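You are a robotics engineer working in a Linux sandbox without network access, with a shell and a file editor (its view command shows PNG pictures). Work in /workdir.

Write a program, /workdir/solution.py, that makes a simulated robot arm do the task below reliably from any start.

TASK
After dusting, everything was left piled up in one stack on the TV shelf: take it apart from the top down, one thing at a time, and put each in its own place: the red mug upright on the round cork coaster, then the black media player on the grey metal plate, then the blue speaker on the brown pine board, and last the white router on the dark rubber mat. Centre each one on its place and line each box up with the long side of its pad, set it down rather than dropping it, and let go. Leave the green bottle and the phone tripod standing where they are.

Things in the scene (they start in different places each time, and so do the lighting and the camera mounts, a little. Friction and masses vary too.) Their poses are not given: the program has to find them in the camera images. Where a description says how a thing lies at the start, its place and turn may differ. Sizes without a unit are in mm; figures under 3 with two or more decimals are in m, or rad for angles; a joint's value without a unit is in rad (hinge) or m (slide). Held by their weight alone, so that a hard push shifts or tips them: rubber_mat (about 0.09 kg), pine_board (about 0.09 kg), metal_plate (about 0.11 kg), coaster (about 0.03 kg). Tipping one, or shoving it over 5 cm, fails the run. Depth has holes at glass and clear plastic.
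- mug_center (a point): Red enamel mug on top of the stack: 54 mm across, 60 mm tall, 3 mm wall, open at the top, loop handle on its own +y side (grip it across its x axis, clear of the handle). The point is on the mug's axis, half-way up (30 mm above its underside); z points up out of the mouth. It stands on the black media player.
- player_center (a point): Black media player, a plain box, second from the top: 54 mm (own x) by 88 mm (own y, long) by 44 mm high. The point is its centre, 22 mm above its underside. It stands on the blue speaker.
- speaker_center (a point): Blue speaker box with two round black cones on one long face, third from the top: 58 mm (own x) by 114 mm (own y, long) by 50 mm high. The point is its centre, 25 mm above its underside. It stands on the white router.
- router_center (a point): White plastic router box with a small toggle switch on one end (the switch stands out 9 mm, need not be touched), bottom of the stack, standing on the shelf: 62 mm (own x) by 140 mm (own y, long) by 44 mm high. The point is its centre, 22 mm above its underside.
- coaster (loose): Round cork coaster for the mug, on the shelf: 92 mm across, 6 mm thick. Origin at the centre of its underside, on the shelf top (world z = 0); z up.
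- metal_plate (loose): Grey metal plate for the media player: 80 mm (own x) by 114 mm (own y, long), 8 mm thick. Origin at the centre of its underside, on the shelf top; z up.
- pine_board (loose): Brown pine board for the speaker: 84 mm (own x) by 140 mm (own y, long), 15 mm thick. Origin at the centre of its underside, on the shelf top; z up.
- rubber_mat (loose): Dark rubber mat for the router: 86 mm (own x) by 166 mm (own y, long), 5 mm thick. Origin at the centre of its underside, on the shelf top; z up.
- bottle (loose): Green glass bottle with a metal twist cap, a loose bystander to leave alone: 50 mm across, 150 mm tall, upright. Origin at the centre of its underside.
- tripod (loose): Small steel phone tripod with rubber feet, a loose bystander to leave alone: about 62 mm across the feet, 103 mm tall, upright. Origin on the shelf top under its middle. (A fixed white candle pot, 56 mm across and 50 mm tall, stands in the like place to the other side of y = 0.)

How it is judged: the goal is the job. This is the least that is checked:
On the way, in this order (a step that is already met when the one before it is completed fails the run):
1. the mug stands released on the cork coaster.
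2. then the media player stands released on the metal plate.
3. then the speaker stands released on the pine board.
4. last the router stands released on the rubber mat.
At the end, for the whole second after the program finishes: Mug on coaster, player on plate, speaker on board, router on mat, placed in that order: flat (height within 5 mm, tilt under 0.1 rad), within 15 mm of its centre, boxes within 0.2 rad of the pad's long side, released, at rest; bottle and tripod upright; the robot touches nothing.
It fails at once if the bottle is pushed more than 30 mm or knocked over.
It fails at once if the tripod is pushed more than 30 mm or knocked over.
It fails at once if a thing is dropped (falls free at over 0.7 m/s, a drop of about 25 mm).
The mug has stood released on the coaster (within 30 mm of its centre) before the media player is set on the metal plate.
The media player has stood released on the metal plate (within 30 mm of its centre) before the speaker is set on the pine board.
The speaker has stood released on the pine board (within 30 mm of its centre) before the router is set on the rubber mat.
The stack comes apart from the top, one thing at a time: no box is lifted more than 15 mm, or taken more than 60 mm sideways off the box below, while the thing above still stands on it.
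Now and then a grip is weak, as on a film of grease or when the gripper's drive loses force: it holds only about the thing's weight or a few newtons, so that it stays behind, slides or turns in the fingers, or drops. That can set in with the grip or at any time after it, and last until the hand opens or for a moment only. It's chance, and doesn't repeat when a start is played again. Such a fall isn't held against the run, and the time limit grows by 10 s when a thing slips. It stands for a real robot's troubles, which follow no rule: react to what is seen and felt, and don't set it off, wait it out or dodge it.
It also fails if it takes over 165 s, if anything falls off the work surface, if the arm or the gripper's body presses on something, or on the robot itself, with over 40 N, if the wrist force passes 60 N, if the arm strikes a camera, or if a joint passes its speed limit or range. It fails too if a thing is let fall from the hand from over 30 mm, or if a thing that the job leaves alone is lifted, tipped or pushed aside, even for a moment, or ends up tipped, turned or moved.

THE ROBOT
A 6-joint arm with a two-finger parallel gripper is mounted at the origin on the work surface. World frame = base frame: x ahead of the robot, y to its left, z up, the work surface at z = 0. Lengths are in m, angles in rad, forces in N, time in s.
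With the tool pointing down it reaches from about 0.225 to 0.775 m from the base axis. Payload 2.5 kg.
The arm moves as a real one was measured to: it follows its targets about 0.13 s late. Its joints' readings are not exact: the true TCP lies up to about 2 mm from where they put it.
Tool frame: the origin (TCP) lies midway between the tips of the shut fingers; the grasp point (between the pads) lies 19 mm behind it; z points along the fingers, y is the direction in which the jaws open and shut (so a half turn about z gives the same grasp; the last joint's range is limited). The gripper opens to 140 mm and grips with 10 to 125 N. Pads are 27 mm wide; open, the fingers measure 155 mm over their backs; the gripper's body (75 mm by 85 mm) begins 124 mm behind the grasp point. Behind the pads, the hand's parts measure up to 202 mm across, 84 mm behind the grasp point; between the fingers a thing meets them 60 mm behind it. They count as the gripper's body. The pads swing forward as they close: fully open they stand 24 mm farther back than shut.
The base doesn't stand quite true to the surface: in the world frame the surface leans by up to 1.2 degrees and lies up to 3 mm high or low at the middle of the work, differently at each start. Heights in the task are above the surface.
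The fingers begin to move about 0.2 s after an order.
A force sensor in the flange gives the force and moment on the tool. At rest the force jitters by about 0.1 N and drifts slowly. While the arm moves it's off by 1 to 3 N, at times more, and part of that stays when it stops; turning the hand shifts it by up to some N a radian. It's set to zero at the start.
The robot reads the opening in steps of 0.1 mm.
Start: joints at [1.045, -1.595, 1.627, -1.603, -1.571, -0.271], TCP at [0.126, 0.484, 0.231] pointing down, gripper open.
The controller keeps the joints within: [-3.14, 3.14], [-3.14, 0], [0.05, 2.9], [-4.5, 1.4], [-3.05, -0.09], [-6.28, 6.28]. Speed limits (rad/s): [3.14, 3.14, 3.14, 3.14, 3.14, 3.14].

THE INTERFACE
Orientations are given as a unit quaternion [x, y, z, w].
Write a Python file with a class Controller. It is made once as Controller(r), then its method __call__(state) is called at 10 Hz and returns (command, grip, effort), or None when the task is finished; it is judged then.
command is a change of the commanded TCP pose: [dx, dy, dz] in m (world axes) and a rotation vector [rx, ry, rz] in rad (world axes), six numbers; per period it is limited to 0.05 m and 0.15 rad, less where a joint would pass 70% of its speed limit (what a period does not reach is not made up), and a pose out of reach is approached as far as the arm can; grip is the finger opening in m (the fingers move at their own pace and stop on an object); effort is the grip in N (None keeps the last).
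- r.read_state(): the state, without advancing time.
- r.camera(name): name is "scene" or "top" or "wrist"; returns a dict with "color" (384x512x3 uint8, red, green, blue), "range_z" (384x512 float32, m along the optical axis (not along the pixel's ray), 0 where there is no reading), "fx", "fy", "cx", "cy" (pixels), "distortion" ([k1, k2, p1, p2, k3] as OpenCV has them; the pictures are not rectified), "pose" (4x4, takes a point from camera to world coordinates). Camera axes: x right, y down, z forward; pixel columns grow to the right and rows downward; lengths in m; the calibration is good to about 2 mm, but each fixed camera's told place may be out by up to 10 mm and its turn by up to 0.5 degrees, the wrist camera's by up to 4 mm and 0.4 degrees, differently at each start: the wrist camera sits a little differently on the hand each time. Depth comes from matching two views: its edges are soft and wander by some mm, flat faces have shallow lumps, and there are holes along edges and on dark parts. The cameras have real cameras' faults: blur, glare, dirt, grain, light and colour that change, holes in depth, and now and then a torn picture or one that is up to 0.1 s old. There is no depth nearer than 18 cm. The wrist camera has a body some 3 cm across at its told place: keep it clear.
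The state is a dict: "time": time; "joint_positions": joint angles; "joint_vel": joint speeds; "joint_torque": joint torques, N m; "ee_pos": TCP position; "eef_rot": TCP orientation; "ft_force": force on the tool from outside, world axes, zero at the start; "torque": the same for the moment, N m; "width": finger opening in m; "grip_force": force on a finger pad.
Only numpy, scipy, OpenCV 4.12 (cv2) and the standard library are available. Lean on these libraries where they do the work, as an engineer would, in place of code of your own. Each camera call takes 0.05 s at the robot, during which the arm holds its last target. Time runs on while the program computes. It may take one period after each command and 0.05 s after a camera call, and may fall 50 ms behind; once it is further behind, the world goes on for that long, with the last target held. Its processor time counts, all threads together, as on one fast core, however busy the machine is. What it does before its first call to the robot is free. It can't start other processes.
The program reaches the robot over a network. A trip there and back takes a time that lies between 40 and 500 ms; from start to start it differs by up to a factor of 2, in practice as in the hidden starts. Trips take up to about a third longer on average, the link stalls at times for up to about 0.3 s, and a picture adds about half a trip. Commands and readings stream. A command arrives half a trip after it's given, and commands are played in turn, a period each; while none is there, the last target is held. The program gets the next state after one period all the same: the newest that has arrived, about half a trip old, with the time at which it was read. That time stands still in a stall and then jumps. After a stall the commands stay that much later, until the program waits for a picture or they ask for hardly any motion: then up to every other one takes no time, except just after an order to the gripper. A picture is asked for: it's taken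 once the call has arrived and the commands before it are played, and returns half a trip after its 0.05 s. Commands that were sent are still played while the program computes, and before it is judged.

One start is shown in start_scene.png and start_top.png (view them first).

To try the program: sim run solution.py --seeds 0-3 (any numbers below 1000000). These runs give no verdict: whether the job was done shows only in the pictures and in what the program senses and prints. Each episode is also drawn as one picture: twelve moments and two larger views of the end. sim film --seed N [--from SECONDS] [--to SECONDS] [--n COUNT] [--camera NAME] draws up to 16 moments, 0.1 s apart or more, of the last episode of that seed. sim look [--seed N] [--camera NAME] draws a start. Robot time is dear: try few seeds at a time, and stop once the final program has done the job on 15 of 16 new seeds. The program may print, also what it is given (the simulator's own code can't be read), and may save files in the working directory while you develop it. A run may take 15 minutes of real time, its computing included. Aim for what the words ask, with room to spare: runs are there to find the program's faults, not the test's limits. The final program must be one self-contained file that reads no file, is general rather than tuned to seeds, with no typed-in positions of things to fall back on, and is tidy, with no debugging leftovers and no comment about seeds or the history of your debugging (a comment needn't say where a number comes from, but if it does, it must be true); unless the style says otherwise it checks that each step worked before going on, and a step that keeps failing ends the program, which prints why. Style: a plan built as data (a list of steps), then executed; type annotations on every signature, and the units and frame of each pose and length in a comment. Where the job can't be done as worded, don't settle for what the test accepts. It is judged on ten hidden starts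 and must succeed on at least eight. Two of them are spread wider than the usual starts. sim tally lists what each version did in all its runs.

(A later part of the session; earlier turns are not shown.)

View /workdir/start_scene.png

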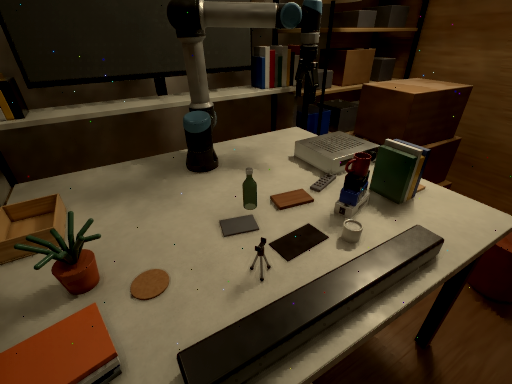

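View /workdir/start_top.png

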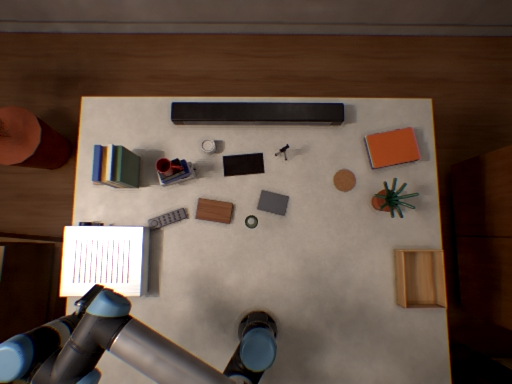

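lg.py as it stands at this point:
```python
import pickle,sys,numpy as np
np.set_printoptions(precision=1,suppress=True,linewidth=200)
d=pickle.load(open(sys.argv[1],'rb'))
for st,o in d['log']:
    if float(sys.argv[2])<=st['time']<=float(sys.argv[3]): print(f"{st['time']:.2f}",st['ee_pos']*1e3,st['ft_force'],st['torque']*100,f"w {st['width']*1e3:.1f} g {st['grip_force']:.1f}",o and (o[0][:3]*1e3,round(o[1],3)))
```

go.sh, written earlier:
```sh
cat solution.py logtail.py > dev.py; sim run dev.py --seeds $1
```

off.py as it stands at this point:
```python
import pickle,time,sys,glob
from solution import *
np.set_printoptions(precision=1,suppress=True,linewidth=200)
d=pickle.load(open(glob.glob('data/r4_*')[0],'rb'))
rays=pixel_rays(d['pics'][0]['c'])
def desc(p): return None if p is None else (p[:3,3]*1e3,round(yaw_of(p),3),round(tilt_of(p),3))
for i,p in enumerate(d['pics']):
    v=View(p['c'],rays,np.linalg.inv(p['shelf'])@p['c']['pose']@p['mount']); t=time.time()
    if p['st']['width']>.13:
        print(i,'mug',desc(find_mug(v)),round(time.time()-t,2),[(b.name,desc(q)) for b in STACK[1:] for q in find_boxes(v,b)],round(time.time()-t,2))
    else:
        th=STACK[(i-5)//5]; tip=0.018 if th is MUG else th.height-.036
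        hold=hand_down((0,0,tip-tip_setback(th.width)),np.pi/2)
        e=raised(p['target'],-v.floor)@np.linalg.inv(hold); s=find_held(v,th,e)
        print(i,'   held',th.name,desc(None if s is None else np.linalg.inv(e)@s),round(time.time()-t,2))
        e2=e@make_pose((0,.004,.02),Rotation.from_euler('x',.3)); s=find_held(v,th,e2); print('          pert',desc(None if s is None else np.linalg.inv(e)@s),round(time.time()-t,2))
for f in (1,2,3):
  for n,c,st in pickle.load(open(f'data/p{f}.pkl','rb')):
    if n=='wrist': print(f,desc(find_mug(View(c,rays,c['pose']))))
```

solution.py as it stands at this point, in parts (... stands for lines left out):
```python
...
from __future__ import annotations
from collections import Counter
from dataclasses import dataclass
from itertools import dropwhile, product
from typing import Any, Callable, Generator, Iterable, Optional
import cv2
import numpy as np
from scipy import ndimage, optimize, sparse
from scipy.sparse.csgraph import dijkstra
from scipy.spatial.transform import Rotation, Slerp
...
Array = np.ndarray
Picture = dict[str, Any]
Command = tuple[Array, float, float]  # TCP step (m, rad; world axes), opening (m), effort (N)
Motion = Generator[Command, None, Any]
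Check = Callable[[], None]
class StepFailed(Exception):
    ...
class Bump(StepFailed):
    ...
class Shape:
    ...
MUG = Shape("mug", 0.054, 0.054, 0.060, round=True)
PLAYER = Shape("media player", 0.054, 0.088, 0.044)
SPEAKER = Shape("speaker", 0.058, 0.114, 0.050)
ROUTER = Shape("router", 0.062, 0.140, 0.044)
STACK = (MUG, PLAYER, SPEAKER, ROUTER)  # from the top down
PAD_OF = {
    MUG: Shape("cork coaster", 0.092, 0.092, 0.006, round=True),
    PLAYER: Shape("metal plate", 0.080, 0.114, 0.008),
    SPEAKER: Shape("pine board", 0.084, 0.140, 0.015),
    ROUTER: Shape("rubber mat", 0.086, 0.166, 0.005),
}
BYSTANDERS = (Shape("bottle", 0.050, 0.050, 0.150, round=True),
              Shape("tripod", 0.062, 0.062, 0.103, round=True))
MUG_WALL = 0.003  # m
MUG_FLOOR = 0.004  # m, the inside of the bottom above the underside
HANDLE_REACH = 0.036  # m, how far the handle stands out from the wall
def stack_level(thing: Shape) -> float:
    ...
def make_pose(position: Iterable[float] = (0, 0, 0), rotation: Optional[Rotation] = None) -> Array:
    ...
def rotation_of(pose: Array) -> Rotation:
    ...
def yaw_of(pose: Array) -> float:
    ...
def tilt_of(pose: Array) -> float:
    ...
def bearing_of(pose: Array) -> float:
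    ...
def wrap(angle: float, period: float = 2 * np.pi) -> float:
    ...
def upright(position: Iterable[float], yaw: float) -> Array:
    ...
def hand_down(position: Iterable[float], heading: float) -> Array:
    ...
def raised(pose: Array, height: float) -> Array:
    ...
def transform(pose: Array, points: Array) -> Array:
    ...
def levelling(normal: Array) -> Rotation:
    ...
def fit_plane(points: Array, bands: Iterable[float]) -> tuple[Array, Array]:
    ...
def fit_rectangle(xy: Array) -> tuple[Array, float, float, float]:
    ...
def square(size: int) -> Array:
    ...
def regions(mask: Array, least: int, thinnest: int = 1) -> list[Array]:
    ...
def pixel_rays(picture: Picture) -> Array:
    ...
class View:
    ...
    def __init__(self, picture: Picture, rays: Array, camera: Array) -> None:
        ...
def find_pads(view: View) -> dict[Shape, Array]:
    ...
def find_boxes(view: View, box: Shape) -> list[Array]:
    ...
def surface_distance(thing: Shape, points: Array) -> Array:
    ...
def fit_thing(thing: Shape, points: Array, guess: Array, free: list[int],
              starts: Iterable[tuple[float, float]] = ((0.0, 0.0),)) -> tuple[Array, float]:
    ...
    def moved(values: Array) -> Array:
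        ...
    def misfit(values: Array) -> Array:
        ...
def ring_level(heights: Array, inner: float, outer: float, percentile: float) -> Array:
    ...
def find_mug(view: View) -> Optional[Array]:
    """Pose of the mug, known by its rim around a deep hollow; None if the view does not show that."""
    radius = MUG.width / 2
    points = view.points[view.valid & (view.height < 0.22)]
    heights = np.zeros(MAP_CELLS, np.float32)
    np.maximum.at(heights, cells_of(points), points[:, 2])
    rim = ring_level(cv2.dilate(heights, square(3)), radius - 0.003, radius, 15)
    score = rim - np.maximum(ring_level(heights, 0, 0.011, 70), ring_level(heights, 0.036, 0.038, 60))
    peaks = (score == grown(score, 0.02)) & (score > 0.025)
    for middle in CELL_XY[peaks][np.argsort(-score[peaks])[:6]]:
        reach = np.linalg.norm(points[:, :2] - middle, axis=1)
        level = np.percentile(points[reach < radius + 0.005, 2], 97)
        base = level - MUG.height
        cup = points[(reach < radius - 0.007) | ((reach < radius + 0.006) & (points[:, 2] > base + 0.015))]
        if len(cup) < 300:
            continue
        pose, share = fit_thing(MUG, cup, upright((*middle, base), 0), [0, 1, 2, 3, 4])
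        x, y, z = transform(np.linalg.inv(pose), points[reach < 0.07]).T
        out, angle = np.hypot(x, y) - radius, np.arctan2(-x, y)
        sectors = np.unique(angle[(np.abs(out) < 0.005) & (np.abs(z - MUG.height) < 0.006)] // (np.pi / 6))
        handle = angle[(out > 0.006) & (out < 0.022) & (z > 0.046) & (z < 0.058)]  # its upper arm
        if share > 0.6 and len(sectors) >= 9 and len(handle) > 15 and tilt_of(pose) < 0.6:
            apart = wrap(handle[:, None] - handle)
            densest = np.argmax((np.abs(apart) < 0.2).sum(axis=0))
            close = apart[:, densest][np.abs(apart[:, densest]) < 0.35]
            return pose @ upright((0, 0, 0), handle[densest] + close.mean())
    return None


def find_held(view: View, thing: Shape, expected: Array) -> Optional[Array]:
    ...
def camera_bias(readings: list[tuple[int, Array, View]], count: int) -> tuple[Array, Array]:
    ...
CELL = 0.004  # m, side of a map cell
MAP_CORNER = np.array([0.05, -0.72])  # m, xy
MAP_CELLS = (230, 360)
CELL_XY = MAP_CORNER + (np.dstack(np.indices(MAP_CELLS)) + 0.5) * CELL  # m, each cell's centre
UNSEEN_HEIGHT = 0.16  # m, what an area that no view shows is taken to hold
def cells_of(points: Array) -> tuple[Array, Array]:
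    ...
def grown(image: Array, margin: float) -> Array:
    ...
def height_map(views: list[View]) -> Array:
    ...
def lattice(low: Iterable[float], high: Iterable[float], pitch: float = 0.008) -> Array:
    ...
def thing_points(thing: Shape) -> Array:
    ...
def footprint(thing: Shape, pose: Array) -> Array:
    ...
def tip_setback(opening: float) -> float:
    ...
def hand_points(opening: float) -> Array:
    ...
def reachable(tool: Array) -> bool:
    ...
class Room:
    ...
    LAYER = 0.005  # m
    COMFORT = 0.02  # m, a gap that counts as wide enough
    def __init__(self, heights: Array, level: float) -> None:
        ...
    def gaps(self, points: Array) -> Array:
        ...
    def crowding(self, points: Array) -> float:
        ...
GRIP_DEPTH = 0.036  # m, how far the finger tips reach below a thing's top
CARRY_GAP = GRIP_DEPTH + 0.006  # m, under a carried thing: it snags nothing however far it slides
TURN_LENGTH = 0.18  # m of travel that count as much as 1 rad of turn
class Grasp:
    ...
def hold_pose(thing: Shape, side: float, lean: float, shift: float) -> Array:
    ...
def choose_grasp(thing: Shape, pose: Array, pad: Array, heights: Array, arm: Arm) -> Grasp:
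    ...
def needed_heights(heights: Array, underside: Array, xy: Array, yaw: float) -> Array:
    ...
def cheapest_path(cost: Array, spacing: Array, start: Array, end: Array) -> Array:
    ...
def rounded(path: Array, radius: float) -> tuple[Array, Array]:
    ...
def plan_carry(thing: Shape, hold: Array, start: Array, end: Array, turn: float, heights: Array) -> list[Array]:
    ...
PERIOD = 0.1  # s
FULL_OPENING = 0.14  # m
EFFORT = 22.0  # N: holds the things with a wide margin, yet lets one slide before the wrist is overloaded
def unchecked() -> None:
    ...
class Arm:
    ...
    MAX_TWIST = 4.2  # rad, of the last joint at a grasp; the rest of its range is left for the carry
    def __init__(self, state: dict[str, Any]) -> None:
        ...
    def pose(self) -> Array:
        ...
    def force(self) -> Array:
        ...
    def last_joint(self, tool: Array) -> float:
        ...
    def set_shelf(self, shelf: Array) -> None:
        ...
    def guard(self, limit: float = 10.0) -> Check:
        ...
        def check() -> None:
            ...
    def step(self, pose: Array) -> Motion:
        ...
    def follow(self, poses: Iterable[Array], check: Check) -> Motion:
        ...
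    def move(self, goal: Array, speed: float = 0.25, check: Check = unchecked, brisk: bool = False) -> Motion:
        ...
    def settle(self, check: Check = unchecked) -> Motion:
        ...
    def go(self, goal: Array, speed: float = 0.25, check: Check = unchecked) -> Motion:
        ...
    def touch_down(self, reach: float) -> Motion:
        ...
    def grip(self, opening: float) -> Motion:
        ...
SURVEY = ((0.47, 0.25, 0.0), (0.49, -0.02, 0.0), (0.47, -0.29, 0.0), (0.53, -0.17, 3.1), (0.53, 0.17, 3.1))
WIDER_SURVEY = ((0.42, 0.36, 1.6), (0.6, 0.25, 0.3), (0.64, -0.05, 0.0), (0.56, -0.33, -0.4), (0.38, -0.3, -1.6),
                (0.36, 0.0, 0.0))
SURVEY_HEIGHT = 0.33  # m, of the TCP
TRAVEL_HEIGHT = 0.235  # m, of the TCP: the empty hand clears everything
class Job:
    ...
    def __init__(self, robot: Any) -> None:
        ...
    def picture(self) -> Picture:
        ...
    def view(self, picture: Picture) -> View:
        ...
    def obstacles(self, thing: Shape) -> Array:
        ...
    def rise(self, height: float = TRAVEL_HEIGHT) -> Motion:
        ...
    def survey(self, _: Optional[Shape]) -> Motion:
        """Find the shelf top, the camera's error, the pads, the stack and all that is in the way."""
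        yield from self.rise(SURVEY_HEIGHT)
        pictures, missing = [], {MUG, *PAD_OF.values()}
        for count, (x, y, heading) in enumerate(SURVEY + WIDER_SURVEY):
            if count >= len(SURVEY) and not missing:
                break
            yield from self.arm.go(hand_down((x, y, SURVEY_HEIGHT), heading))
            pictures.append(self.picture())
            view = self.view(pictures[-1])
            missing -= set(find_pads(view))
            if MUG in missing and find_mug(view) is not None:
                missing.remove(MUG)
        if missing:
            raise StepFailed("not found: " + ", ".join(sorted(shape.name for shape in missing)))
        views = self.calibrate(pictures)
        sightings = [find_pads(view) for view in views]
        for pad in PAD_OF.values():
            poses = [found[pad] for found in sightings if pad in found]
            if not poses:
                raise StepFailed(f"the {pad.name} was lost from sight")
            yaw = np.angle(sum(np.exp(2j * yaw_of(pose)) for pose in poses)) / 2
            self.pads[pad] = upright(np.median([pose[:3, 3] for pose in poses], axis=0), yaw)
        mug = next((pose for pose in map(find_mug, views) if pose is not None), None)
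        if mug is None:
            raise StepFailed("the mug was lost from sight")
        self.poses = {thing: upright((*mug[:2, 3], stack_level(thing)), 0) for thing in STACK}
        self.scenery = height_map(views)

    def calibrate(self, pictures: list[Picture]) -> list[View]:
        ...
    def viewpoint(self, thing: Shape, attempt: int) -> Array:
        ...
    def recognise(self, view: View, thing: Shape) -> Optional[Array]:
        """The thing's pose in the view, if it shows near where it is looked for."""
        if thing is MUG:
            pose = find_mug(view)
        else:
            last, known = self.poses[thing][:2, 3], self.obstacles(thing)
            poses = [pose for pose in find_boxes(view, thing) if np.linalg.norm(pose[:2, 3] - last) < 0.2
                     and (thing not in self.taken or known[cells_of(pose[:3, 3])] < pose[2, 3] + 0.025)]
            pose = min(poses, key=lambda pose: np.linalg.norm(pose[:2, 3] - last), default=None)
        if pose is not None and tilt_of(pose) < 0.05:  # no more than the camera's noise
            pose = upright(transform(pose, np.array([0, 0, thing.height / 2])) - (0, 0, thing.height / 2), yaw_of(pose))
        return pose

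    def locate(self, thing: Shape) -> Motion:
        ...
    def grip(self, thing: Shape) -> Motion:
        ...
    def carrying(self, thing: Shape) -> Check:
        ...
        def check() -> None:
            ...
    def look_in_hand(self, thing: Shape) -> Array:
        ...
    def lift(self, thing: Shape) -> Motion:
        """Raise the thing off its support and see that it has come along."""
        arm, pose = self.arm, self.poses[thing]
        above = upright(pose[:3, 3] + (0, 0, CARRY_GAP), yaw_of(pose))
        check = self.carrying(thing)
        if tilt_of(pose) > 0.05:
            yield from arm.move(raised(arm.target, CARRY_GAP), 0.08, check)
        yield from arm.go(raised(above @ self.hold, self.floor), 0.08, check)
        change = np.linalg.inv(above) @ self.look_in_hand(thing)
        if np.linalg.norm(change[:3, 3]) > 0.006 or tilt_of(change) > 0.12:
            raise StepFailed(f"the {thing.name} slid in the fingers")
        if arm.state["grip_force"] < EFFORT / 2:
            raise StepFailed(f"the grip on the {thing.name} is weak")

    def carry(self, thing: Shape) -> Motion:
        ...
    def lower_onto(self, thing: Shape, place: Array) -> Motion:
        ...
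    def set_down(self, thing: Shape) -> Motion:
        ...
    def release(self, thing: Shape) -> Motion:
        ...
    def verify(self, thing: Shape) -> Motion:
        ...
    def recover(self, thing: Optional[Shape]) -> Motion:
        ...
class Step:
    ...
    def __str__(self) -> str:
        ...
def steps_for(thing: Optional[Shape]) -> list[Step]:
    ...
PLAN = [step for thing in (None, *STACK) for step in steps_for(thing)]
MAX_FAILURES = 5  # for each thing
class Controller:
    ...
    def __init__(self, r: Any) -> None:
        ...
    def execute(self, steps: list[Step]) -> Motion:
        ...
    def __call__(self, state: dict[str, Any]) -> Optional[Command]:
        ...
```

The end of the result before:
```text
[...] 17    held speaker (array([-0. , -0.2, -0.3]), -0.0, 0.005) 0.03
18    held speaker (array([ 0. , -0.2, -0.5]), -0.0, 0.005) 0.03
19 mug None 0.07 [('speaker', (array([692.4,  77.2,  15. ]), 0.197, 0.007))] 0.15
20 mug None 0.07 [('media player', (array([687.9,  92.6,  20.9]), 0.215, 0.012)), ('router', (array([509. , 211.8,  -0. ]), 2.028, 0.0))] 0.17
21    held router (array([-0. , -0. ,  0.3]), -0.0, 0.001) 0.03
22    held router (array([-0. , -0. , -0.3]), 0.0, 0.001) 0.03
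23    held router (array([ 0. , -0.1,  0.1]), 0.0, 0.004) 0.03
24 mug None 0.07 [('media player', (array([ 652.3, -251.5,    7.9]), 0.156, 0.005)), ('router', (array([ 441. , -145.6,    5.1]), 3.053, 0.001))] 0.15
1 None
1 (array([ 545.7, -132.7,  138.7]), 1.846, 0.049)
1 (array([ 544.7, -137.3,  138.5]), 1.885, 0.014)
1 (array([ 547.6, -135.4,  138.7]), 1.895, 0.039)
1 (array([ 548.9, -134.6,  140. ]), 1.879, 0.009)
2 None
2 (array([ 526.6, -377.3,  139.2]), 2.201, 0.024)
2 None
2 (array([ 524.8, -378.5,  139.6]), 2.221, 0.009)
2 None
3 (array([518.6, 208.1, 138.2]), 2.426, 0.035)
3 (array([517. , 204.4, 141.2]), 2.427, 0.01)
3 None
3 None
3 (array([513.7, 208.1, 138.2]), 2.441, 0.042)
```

```bash
cd /workdir; python3 - <<'E'
s=open('solution.py').read()
s=s.replace('''    points = view.points[view.valid & (view.height < 0.22)]
''','''    low = view.valid & (view.height < 0.22)
    points, solid = view.points[low], view.solid[low]
''')
s=s.replace('''        cup = points[(reach < radius - 0.007) | ((reach < radius + 0.006) & (points[:, 2] > base + 0.015))]
''','''        cup = points[((reach < radius - 0.009) & solid) | ((reach < radius + 0.006) & (points[:, 2] > base + 0.03))]
''')
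open('solution.py','w').write(s)
E
python3 off.py | cut -c1-70 | grep -v -e pert -e None -e held
cat > off3.py <<'E'
import pickle,time,sys,glob
import solution
from solution import *
np.set_printoptions(precision=3,suppress=True,linewidth=200)
ims=[]
for f in (1,2,3):
    d=[x for x in pickle.load(open(f'data/p{f}.pkl','rb')) if x[0]=='wrist']
    class Rb:
        def read_state(s): return d[-1][2]
    j=Job(Rb()); j.rays=pixel_rays(d[0][1]); views=j.calibrate([x[1] for x in d]); j.scenery=height_map(views)
    for v in views: j.pads.update(find_pads(v))
    mug=[m for m in map(find_mug,views) if m is not None][-1]
    H=j.scenery; im=cv2.applyColorMap(np.clip((H+0.02)/0.24*255,0,255).astype('u1'),cv2.COLORMAP_TURBO); im=cv2.resize(im,None,fx=4,fy=4,interpolation=0)
    px=lambda p:tuple(((p[:2]-MAP_CORNER)/CELL*4).astype(int)[::-1].tolist())
    m=(np.linalg.norm(CELL_XY-mug[:2,3],axis=2)<.08)&(H>.03)&(H<.1); yaw={1:1.57,2:1.70,3:2.04}[f]
    for k,th in enumerate(STACK):
        pose=upright((*mug[:2,3],stack_level(th)),yaw_of(mug) if th is MUG else yaw); j.poses[th]=pose; j.taken.add(th)
        j.stack_cells|=grown(footprint(th,pose),.012); j.scenery=np.where(j.stack_cells,np.minimum(j.scenery,stack_level(th)),j.scenery)
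        t=time.time(); O=j.obstacles(th); g=choose_grasp(th,pose,j.pads[PAD_OF[th]],O,j.arm); t1=time.time()
        path=plan_carry(th,g.hold,raised(pose,CARRY_GAP),raised(g.goal,CARRY_GAP),g.turn,O)
        P=np.array([p[:3,3] for p in path]); hp=hand_points(g.opening)
        print(f,th.name,'hold',g.hold[:3,3],'lean',round(np.pi-tilt_of(g.hold),2),g.opening,round(g.turn,2),'gap',Room(O,pose[2,3]).gaps(transform(pose@g.hold,hp)).min().round(3),Room(O,g.goal[2,3]).gaps(transform(g.goal@g.hold,hp)).min().round(3),'cpu',round(t1-t,2),round(time.time()-t1,2),'T',len(path)/10,'end',np.abs(path[-1]-raised(g.goal,CARRY_GAP)).max().round(4))
        print('    z',(P[::3,2]*1e3).astype(int))
        col=[(0,0,255),(0,0,0),(255,255,0),(255,255,255)][k]
        for p in path[::4]+path[-1:]:
            q=transform(p,thing_points(th)); cv2.polylines(im,[cv2.convexHull(np.array([px(a) for a in q]))],True,col,1)
        j.poses[th]=g.goal
    ims.append(im[::-1,::-1][150:750])
cv2.imwrite('m.png',np.vstack(ims))
E
python3 off3.py
```

View /workdir/m.png

```text
0 mug (array([517.3, 206.9, 138.1]), 2.399, 0.006) 0.14 [] 0.29
1 mug (array([518.3, 204. , 141.7]), 2.432, 0.034) 0.1 [('media player
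4 mug (array([515.1, 207.3, 137.9]), 2.415, 0.016) 0.12 [] 0.26
5 mug (array([510.5, 208.6, 138. ]), 2.427, 0.006) 0.13 [] 0.25
9 mug (array([363.5, 263.5,   6.7]), 2.431, 0.045) 0.08 [('media playe
10 mug (array([367.1, 261.1,   5.9]), 2.421, 0.011) 0.1 [('media playe
1 (array([ 545. , -132.2,  138.7]), 1.85, 0.053)
1 (array([ 546. , -138.4,  139.4]), 1.89, 0.05)
1 (array([ 547.7, -136. ,  138.7]), 1.891, 0.036)
1 (array([ 550.5, -133.1,  143.1]), 1.879, 0.059)
2 (array([ 524.8, -377. ,  140.4]), 2.221, 0.03)
3 (array([518.9, 208.5, 138.2]), 2.422, 0.044)
3 (array([514.6, 208.2, 138.1]), 2.441, 0.023)
1 mug hold [ 0.    -0.     0.022] lean 0.0 0.078 0.0 gap 0.27 0.026 cpu 0.12 0.13 T 2.3 end 0.0
    z [180 179 144  85  49  49  50  48]
1 media player hold [ 0.    -0.     0.006] lean 0.0 0.078 -1.49 gap 0.112 0.118 cpu 0.1 0.19 T 3.6 end 0.0
    z [135 135 103  53  49  49  45  45  45  51  52  52]
1 speaker hold [-0.    -0.     0.011] lean 0.0 0.082 1.38 gap 0.113 0.094 cpu 0.12 0.14 T 2.2 end 0.0
    z [86 85 63 59 59 59 59 57]
1 router hold [-0.    -0.     0.005] lean 0.0 0.086 1.3 gap 0.022 0.034 cpu 0.1 0.15 T 1.8 end 0.0
    z [43 47 49 49 49 49]
2 mug hold [-0.    -0.     0.022] lean 0.0 0.078 0.0 gap 0.026 0.018 cpu 0.1 0.11 T 2.1 end 0.0
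    z [179 179 144  85  45  50  49]
2 media player hold [-0.    -0.001  0.012] lean 0.5 0.068 -1.46 gap 0.006 0.055 cpu 0.1 0.35 T 4.5 end 0.0
    z [135 135 105  52  45  45  56 104 107 104  56  48  48  52  52]
2 speaker hold [-0.    -0.011  0.018] lean 0.5 0.07200000000000001 -1.69 gap 0.006 0.114 cpu 0.16 0.48 T 6.6 end 0.0
    z [86 87 67 45 45 45 45 45 45 45 45 45 44 45 45 45 44 48 57 53 59 59]
2 router hold [-0.    -0.011  0.011] lean 0.5 0.076 1.27 gap 0.002 0.052 cpu 0.15 0.31 T 3.6 end 0.0
    z [ 43  45  45  45  58 105 107 107 104  57  49  49]
3 mug hold [ 0.    -0.     0.022] lean 0.0 0.078 0.0 gap 0.244 0.027 cpu 0.13 0.12 T 1.7 end 0.0
    z [180 180 142  82  54  48]
3 media player hold [-0.    -0.     0.006] lean 0.0 0.078 1.26 gap 0.147 0.115 cpu 0.11 0.24 T 3.9 end 0.0
    z [135 135 104  50  44  44  44  44  46  51  45  52  51]
3 speaker hold [-0.    -0.     0.011] lean 0.0 0.082 1.3 gap 0.088 0.07 cpu 0.11 0.18 T 2.2 end 0.0
    z [85 85 62 59 59 59 59 57]
3 router hold [-0.    -0.     0.005] lean 0.0 0.086 1.02 gap 0.037 0.08 cpu 0.15 0.24 T 3.0 end 0.0
    z [44 49 49 45 44 45 45 45 50 48]
```

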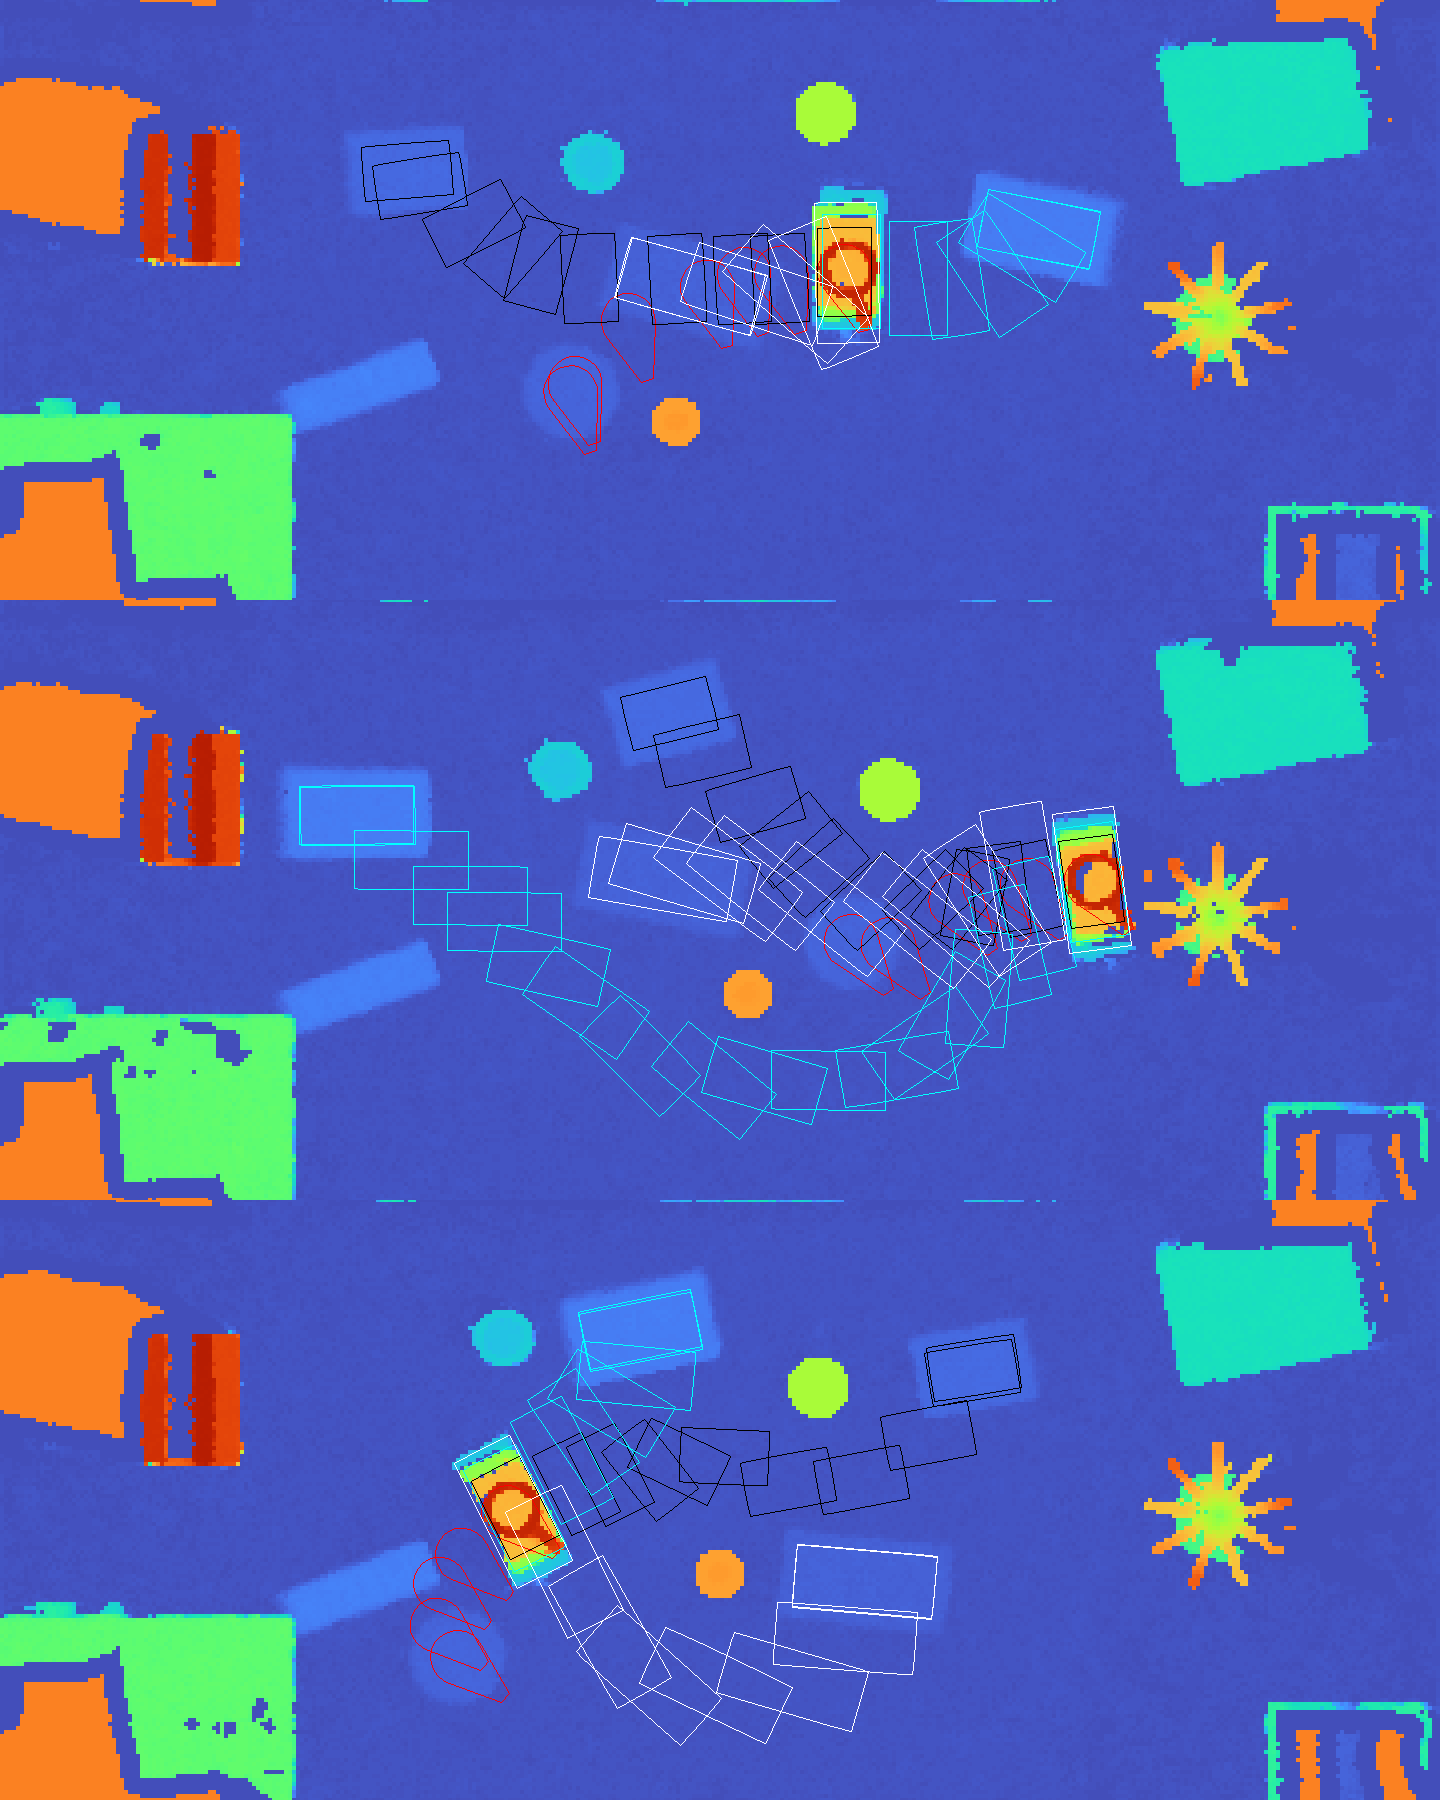

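```bash
cd /workdir; python3 - <<'E'
s=open('solution.py').read()
s=s.replace("(points[:, 2] > base + 0.03))]","(points[:, 2] > base + 0.012))]")
s=s.replace("tilt_of(pose) < 0.05:  # no more","tilt_of(pose) < (0.08 if thing is MUG else 0.03):  # no more")
s=s.replace('''        pictures, missing = [], {MUG, *PAD_OF.values()}
''','''        pictures, mug, missing = [], None, {MUG, *PAD_OF.values()}
''')
s=s.replace('''            if MUG in missing and find_mug(view) is not None:
''','''            if mug is None and (mug := find_mug(view)) is not None:
''')
s=s.replace('''        mug = next((pose for pose in map(find_mug, views) if pose is not None), None)
        if mug is None:
            raise StepFailed("the mug was lost from sight")
''','')
s=s.replace("if tilt_of(pose) > 0.05:\n","if tilt_of(pose) > 0.0:\n")
open('solution.py','w').write(s)
t=open('logtail.py').read()
t+='''
_cg = choose_grasp
def choose_grasp(th, pose, pad, H, arm):
    g = _cg(th, pose, pad, H, arm); hp = hand_points(g.opening)
    print(f"   [{arm.state['time']:.1f}] {th.name} at {pose[:3,3].round(3)} tilt {tilt_of(pose):.2f} lean {np.pi-tilt_of(g.hold):.2f} y {g.hold[1,3]:.3f} open {g.opening:.3f} turn {g.turn:.2f} gaps {Room(H,pose[2,3]).gaps(transform(pose@g.hold,hp)).min():.3f} {Room(H,g.goal[2,3]).gaps(transform(g.goal@g.hold,hp)).min():.3f}")
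    return g
_fh = find_held
def find_held(v, th, e):
    s = _fh(v, th, e)
    c = None if s is None else np.linalg.inv(e) @ s
    if c is None or abs(c[2,3]) > .002 or abs(c[1,3]) > .004 or tilt_of(c) > .05: print('   held', th.name, None if c is None else (c[:3,3].round(4), round(tilt_of(c),3)))
    return s
_td = Arm.touch_down
def _t(s, reach):
    z = s.target[2,3]; t = s.state['time']; r = yield from _td(s, reach)
    print(f"   touch {r} after {1e3*(z-s.pose()[2,3]):.1f} mm {s.state['time']-t:.1f} s"); return r
Arm.touch_down = _t
'''
open('logtail.py','w').write(t)
E
sed -i 's/if tilt_of(pose) > 0.0:/if tilt_of(pose) > 0.03:/' solution.py
python3 off.py | cut -c1-70 | grep -v -e pert -e None -e held; bash go.sh 1;  bash go.sh 3
```

```text
0 mug (array([516.7, 207.7, 138. ]), 2.397, 0.021) 0.12 [] 0.26
4 mug (array([515. , 207.9, 137.9]), 2.419, 0.016) 0.12 [] 0.26
5 mug (array([510. , 208.6, 138. ]), 2.433, 0.012) 0.13 [] 0.24
9 mug (array([363.4, 263.6,   6.8]), 2.432, 0.048) 0.09 [('media playe
10 mug (array([367.7, 260.6,   6.1]), 2.425, 0.028) 0.1 [('media playe
1 (array([ 545.3, -132.8,  138.6]), 1.845, 0.045)
1 (array([ 544.4, -138. ,  139.1]), 1.887, 0.027)
1 (array([ 547.9, -134.6,  138.8]), 1.893, 0.042)
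1 (array([ 548.9, -134.2,  142.4]), 1.884, 0.02)
2 (array([ 525.1, -377.8,  140.3]), 2.22, 0.013)
3 (array([518.9, 208.8, 138.3]), 2.424, 0.05)
3 (array([514.3, 207.8, 138.1]), 2.443, 0.029)
seed 1: ran (70.23 s, 0.83 s of it while the program computed)
  peaks (forces smoothed over 0.04 s; joint_speed as a share of its limit): {'wrist_N': 7.2, 'joint_speed': 0.45}
  printed:
       [12.9] mug at [0.557 0.091 0.138] tilt 0.00 lean 0.00 y -0.000 open 0.078 turn 0.39 gaps 0.358 0.026
       touch True after 2.0 mm 0.9 s
    the mug is 0.0020 m off the centre of the cork coaster, 0.000 rad askew
       [27.0] media player at [0.556 0.096 0.094] tilt 0.00 lean 0.00 y -0.000 open 0.078 turn -0.14 gaps 0.041 0.050
       held media player (array([ 0.    , -0.0001, -0.0052]), 0.005)
       touch True after 2.3 mm 1.0 s
    the media player is 0.0009 m off the centre of the metal plate, 0.006 rad askew
       [41.0] speaker at [0.556 0.098 0.044] tilt 0.00 lean 0.00 y -0.000 open 0.082 turn 0.01 gaps 0.026 0.038
       touch True after 2.6 mm 1.0 s
    the speaker is 0.0005 m off the centre of the pine board, 0.022 rad askew
       [53.1] router at [0.556 0.095 0.   ] tilt 0.00 lean 0.00 y -0.000 open 0.086 turn 0.01 gaps 0.016 0.043
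       touch True after 2.4 mm 1.0 s
    the router is 0.0006 m off the centre of the rubber mat, 0.000 rad askew
    Done: everything stands in its place
    saved /workdir/data/r5_7788.pkl
seed 1 drawn, picture: /workdir/pics/film_6_1.png
1 run
seed 3: ran (87.48 s, 1.38 s of it while the program computed)
  peaks (forces smoothed over 0.04 s; joint_speed as a share of its limit): {'wrist_N': 10.18, 'joint_speed': 0.47}
  printed:
       [17.3] mug at [ 0.539 -0.377  0.138] tilt 0.00 lean 0.00 y -0.000 open 0.078 turn 0.00 gaps 0.026 0.018
       touch True after 1.8 mm 0.9 s
    the mug is 0.0022 m off the centre of the cork coaster, 0.000 rad askew
       [30.8] media player at [ 0.531 -0.378  0.094] tilt 0.00 lean 0.50 y -0.001 open 0.068 turn -1.52 gaps 0.006 0.039
       touch True after 2.2 mm 1.0 s
    the media player is 0.0011 m off the centre of the metal plate, 0.018 rad askew
       [47.9] speaker at [ 0.534 -0.377  0.044] tilt 0.00 lean 0.50 y -0.011 open 0.072 turn -1.73 gaps 0.002 0.114
       touch True after 2.0 mm 0.9 s
    the speaker is 0.0011 m off the centre of the pine board, 0.015 rad askew
       [70.0] router at [ 0.532 -0.377  0.   ] tilt 0.00 lean 0.50 y -0.011 open 0.076 turn 1.23 gaps 0.002 0.054
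       touch True after 2.3 mm 1.0 s
    the router is 0.0015 m off the centre of the rubber mat, 0.008 rad askew
    Done: everything stands in its place
    saved /workdir/data/r6_9533.pkl
seed 3 drawn, picture: /workdir/pics/film_7_3.png
1 run
```

View /workdir/pics/film_7_3.png

```bash
cd /workdir; python3 lg.py data/r5_* 29 35 | cut -c1-100; sim film --seed 3 --from 71 --to 76 --n 8 --camera scene
```

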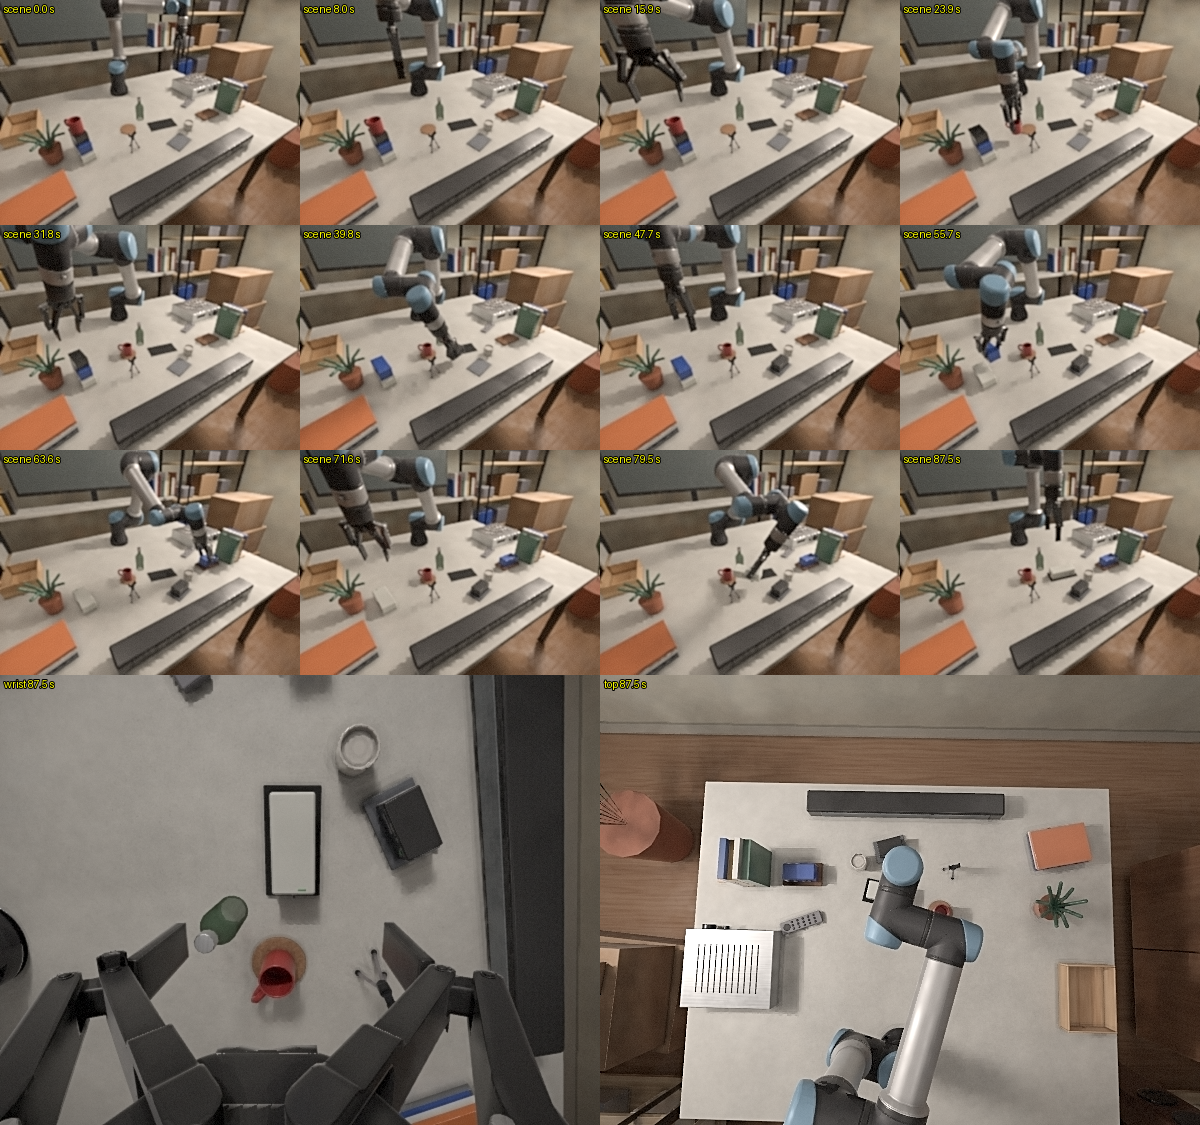

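```text
29.04 [558.7  96.2 185.6] [ 2.1  1.3 -0.7] [ 0.4 -5.4 -1.9] w 77.9 g 0.0 (array([-0.1, -0. , -5.8]),
29.14 [558.2  96.1 166.6] [ 1.5  1.  -0.7] [ 0.5 -5.4 -1.8] w 77.9 g 0.0 (array([-0. , -0. , -1.5]),
29.24 [557.7  96.1 154.2] [ 0.4  1.9 -1.3] [ 0.7 -3.7 -0.4] w 77.9 g 0.0 (array([-0.1, -0. , -4.3]),
29.34 [557.7  96.1 148.8] [ 0.4  0.7 -0.1] [ 0.2 -2.9 -1.5] w 77.9 g 0.0 (array([-0.1, -0. , -6.7]),
29.44 [557.8  96.1 145.4] [0.9 1.3 0.2] [-0.4 -3.6 -0.6] w 77.9 g 0.0 (array([-0.1, -0. , -8.2]), 0.
29.54 [557.8  96.1 140.3] [1.5 1.2 0.2] [ 0.9 -3.7 -2.5] w 77.9 g 0.0 (array([-0.1, -0. , -8.7]), 0.
29.64 [557.7  96.  133.4] [1.6 1.  0.1] [ 1.  -4.  -1.7] w 77.9 g 0.0 (array([-0.1, -0. , -8.2]), 0.
29.74 [557.6  96.  125.3] [0.7 1.4 0.2] [-0.5 -3.7 -0.6] w 77.9 g 0.0 (array([-0.1, -0. , -6.7]), 0.
29.84 [557.5  96.  116.9] [1.6 0.8 0.3] [ 0.7 -4.3 -1.7] w 77.9 g 0.0 (array([-0.1, -0. , -4.3]), 0.
29.94 [557.3  96.  109.3] [1.2 1.5 0.1] [ 1.4 -3.8 -0.9] w 77.9 g 0.0 (array([-0. , -0. , -1.5]), 0.
30.04 [557.2  96.  103.4] [1.4 1.1 0.2] [ 0.7 -4.4 -0.3] w 77.9 g 0.0 (array([0., 0., 0.]), 0.078)
30.14 [557.2  96.   99.9] [ 0.8  1.3 -0.2] [ 0.3 -3.9 -1.3] w 77.9 g 0.0 (array([0., 0., 0.]), 0.078
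30.24 [557.1  96.   98.6] [ 1.2  2.  -0.3] [ 0.1 -3.1 -1.7] w 77.9 g 0.0 (array([0., 0., 0.]), 0.078
30.34 [557.2  96.   98.3] [ 1.   1.9 -0.2] [ 0.5 -4.3 -1.5] w 77.9 g 0.0 (array([0., 0., 0.]), 0.0)
30.44 [557.2  96.   98.3] [1.4 1.6 0.1] [ 0.4 -4.  -1.3] w 77.9 g 0.0 (array([0., 0., 0.]), 0.0)
30.54 [557.2  96.   98.3] [1.3 1.6 0.1] [ 0.4 -3.5 -1.6] w 77.9 g 0.0 (array([0., 0., 0.]), 0.0)
30.64 [557.2  96.   98.3] [ 1.1  1.5 -0.1] [-0.6 -4.6 -1.1] w 70.2 g 0.0 (array([0., 0., 0.]), 0.0)
30.74 [557.3  96.   98.4] [1.1 1.9 2.8] [  5.2 -17.5  -0.6] w 53.3 g 24.1 (array([0., 0., 0.]), 0.0)
30.84 [557.3  96.   98.4] [1.8 2.  1.1] [  3.6 -12.8  -0.6] w 53.3 g 23.8 (array([0. , 0. , 2.8]), 0
30.94 [557.3  96.   98.4] [ 1.8  2.  -0. ] [  2.6 -25.9  -1.5] w 53.3 g 23.8 (array([0.1, 0. , 7.7])
31.04 [557.   96.   99.3] [ 0.8  1.3 -2.9] [ 0.4 -3.8 -1.9] w 53.3 g 23.6 (array([ 0.1,  0. , 10.5])
31.14 [557.   96.  103.6] [ 0.6  1.  -3.5] [-0.4 -4.3 -0.9] w 53.3 g 23.6 (array([ 0.1,  0. , 10.5])
31.24 [557.2  96.  111.8] [ 0.8  1.2 -2.2] [-0.7 -3.7 -1.7] w 53.3 g 23.6 (array([0.1, 0. , 7.7]), 0
31.34 [557.4  96.1 121.8] [ 0.5  1.  -2. ] [-0.5 -2.8 -2.1] w 53.3 g 23.6 (array([0. , 0. , 2.8]), 0
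31.44 [557.6  96.1 131.1] [ 0.7  1.2 -0.9] [-0.3 -2.2 -0.5] w 53.3 g 23.6 (array([0., 0., 0.]), 0.0)
31.54 [557.7  96.1 137.2] [ 1.3  1.2 -2.2] [-0.8 -2.9 -1.1] w 53.3 g 23.6 (array([0., 0., 0.]), 0.0)
31.64 [557.7  96.1 139.5] [ 0.9  1.4 -2.1] [-0.1 -4.4 -0.1] w 53.3 g 23.6 (array([0., 0., 0.]), 0.0)
31.74 [557.6  96.1 140. ] [ 0.7  1.1 -2.2] [-0.1 -2.7 -0.3] w 53.3 g 23.6 (array([ 3.1, -0.5,  0.3])
31.98 [557.6  96.1 140.1] [ 0.5  1.5 -2.5] [ 0.5  1.9 -0.6] w 53.3 g 23.6 (array([ 9.6, -1.5,  0.4])
32.08 [559.2  95.8 140.2] [-0.3  1.3 -3.3] [ 2.2 11.7 -1.1] w 53.3 g 23.6 (array([17.9, -2.1, -0.2])
32.18 [565.1  94.9 140.7] [-0.8  1.4 -2.4] [ 2.2 18.9 -1.5] w 53.3 g 23.5 (array([20.2, -1.7, -0.4])
32.28 [577.9  93.3 141. ] [-0.1  1.3 -2.2] [ 0.2 10.4 -0.9] w 53.3 g 23.5 (array([12. , -1.6, -3.4])
32.38 [595.7  91.4 140.8] [ 1.9  2.1 -2.8] [ -0.  -13.5  -1.2] w 53.3 g 23.5 (array([  7.4,  -1.7, -
32.48 [611.5  89.7 138.8] [ 0.7  1.8 -1.9] [  0.6 -17.9  -0.3] w 53.3 g 23.5 (array([  7.7,  -3.2, -
32.58 [622.3  88.  131.8] [ 1.2  1.6 -1.3] [ 2.8 -6.6 -1.3] w 53.3 g 23.5 (array([  6.7,  -4.7, -20.
32.68 [630.6  85.6 117.4] [ 0.9  1.5 -0.9] [ 5.9 -6.1 -1.9] w 53.3 g 23.5 (array([  4.7,  -5.5, -15.
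32.78 [637.8  81.9  98.5] [ 1.3  2.4 -1.3] [  3.1 -10.6  -2. ] w 53.3 g 23.5 (array([ 4.1, -8.2, -5.
32.88 [643.4  77.   80.7] [ 1.6  2.8 -2. ] [  6.4 -10.1  -2.2] w 53.3 g 23.5 (array([  4. , -15.3,  
32.98 [647.8  70.3  69.5] [ 0.7  2.6 -1.6] [14.  -6.6 -1.1] w 53.3 g 22.3 (array([  1.1, -11.4,  -7.
33.08 [652.1  59.3  64.4] [ 0.9  1.  -1.9] [ 2.5 -8.3 -1.2] w 53.2 g 26.1 (array([  0. , -11.6,  -5.
33.18 [655.   46.5  59.6] [ 1.7  1.3 -0.8] [-1.4 -9.1 -1.2] w 53.2 g 26.1 (array([ -1.3, -18. ,  -0.
33.28 [655.8  34.6  53.6] [ 2.8  1.5 -1.9] [11.2 -9.5 -2.1] w 53.2 g 26.1 (array([ -4.1, -15.2,  -0.
33.38 [655.2  20.1  50.2] [ 0.7  1.3 -3.4] [  2.1 -10.5  -1.9] w 53.2 g 26.1 (array([ -8.5, -12.9,  
33.48 [652.8   4.   49.3] [ 1.1  1.6 -2.4] [ -5.4 -14.2   0. ] w 53.2 g 26.1 (array([-12.2, -13. ,  
33.58 [647.  -10.4  49.2] [ 0.3  2.1 -1.9] [ -1.4 -15.   -0.2] w 53.2 g 26.1 (array([-14.5, -15.7,  
33.68 [637.4 -23.7  49.3] [ 2.   2.8 -1. ] [  4.1 -12.2  -2.1] w 53.2 g 26.1 (array([-11.6, -15.7,  
33.78 [624.7 -38.1  49.6] [ 0.9  1.1 -2.6] [ 2.1 -2.  -0.2] w 53.2 g 26.1 (array([ -8.4, -16.5,   5.
33.88 [612.  -53.4  50.6] [-0.2 -0.3 -1.8] [-9.5  6.3 -1.4] w 53.2 g 26.1 (array([ -8.1, -20.2,   0.
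33.98 [602.1 -68.4  53.6] [ 0.9  0.5 -2.7] [ 6.9  1.4 -2.1] w 53.2 g 26.1 (array([ -9.1, -20. ,   0.
34.08 [593.8 -86.1  56.6] [ 0.3  1.5 -2.6] [ 6.  -3.6 -0.6] w 53.2 g 26.1 (array([-11.2, -18.9,   0.
34.18 [ 585.1 -105.7   57.6] [ 0.3  0.3 -2.9] [-1.1 -8.  -1. ] w 53.2 g 26.1 (array([-12.8, -17.9,  
34.28 [ 575.2 -125.2   57.9] [ 0.2  0.4 -2.2] [-3.3 -8.7 -1.9] w 53.2 g 26.1 (array([-10.9, -15. ,  
34.38 [ 563.6 -143.8   58.2] [-0.1 -0.4 -3. ] [-5.8 -2.4  0.9] w 53.2 g 26.1 (array([-5.3, -7.5, -1.
34.48 [ 551.9 -160.5   58.4] [ 0.7  0.1 -2. ] [-14.7   6.4  -0.7] w 53.2 g 26.1 (array([-1.2, -1.8, 
34.58 [ 543.1 -172.8   57.7] [-0.2 -0.7 -1. ] [-16.8   9.3  -0.3] w 53.2 g 26.1 (array([0., 0., 0.])
34.68 [ 538.6 -178.9   56.7] [ 0.4 -0.2 -2.1] [-12.3   3.3  -0.3] w 53.2 g 26.1 (array([0., 0., 0.])
34.78 [ 537.1 -180.8   56.1] [ 0.5  0.3 -2.6] [-4.9 -0.7 -1.1] w 53.2 g 26.1 (array([0., 0., 0.]), 0
34.88 [ 536.8 -181.2   55.9] [ 0.9  0.9 -2. ] [-2.4 -2.8 -1.2] w 53.2 g 26.1 (array([-0. , -0. , -1.
picture: /workdir/pics/part_0_3.png
```

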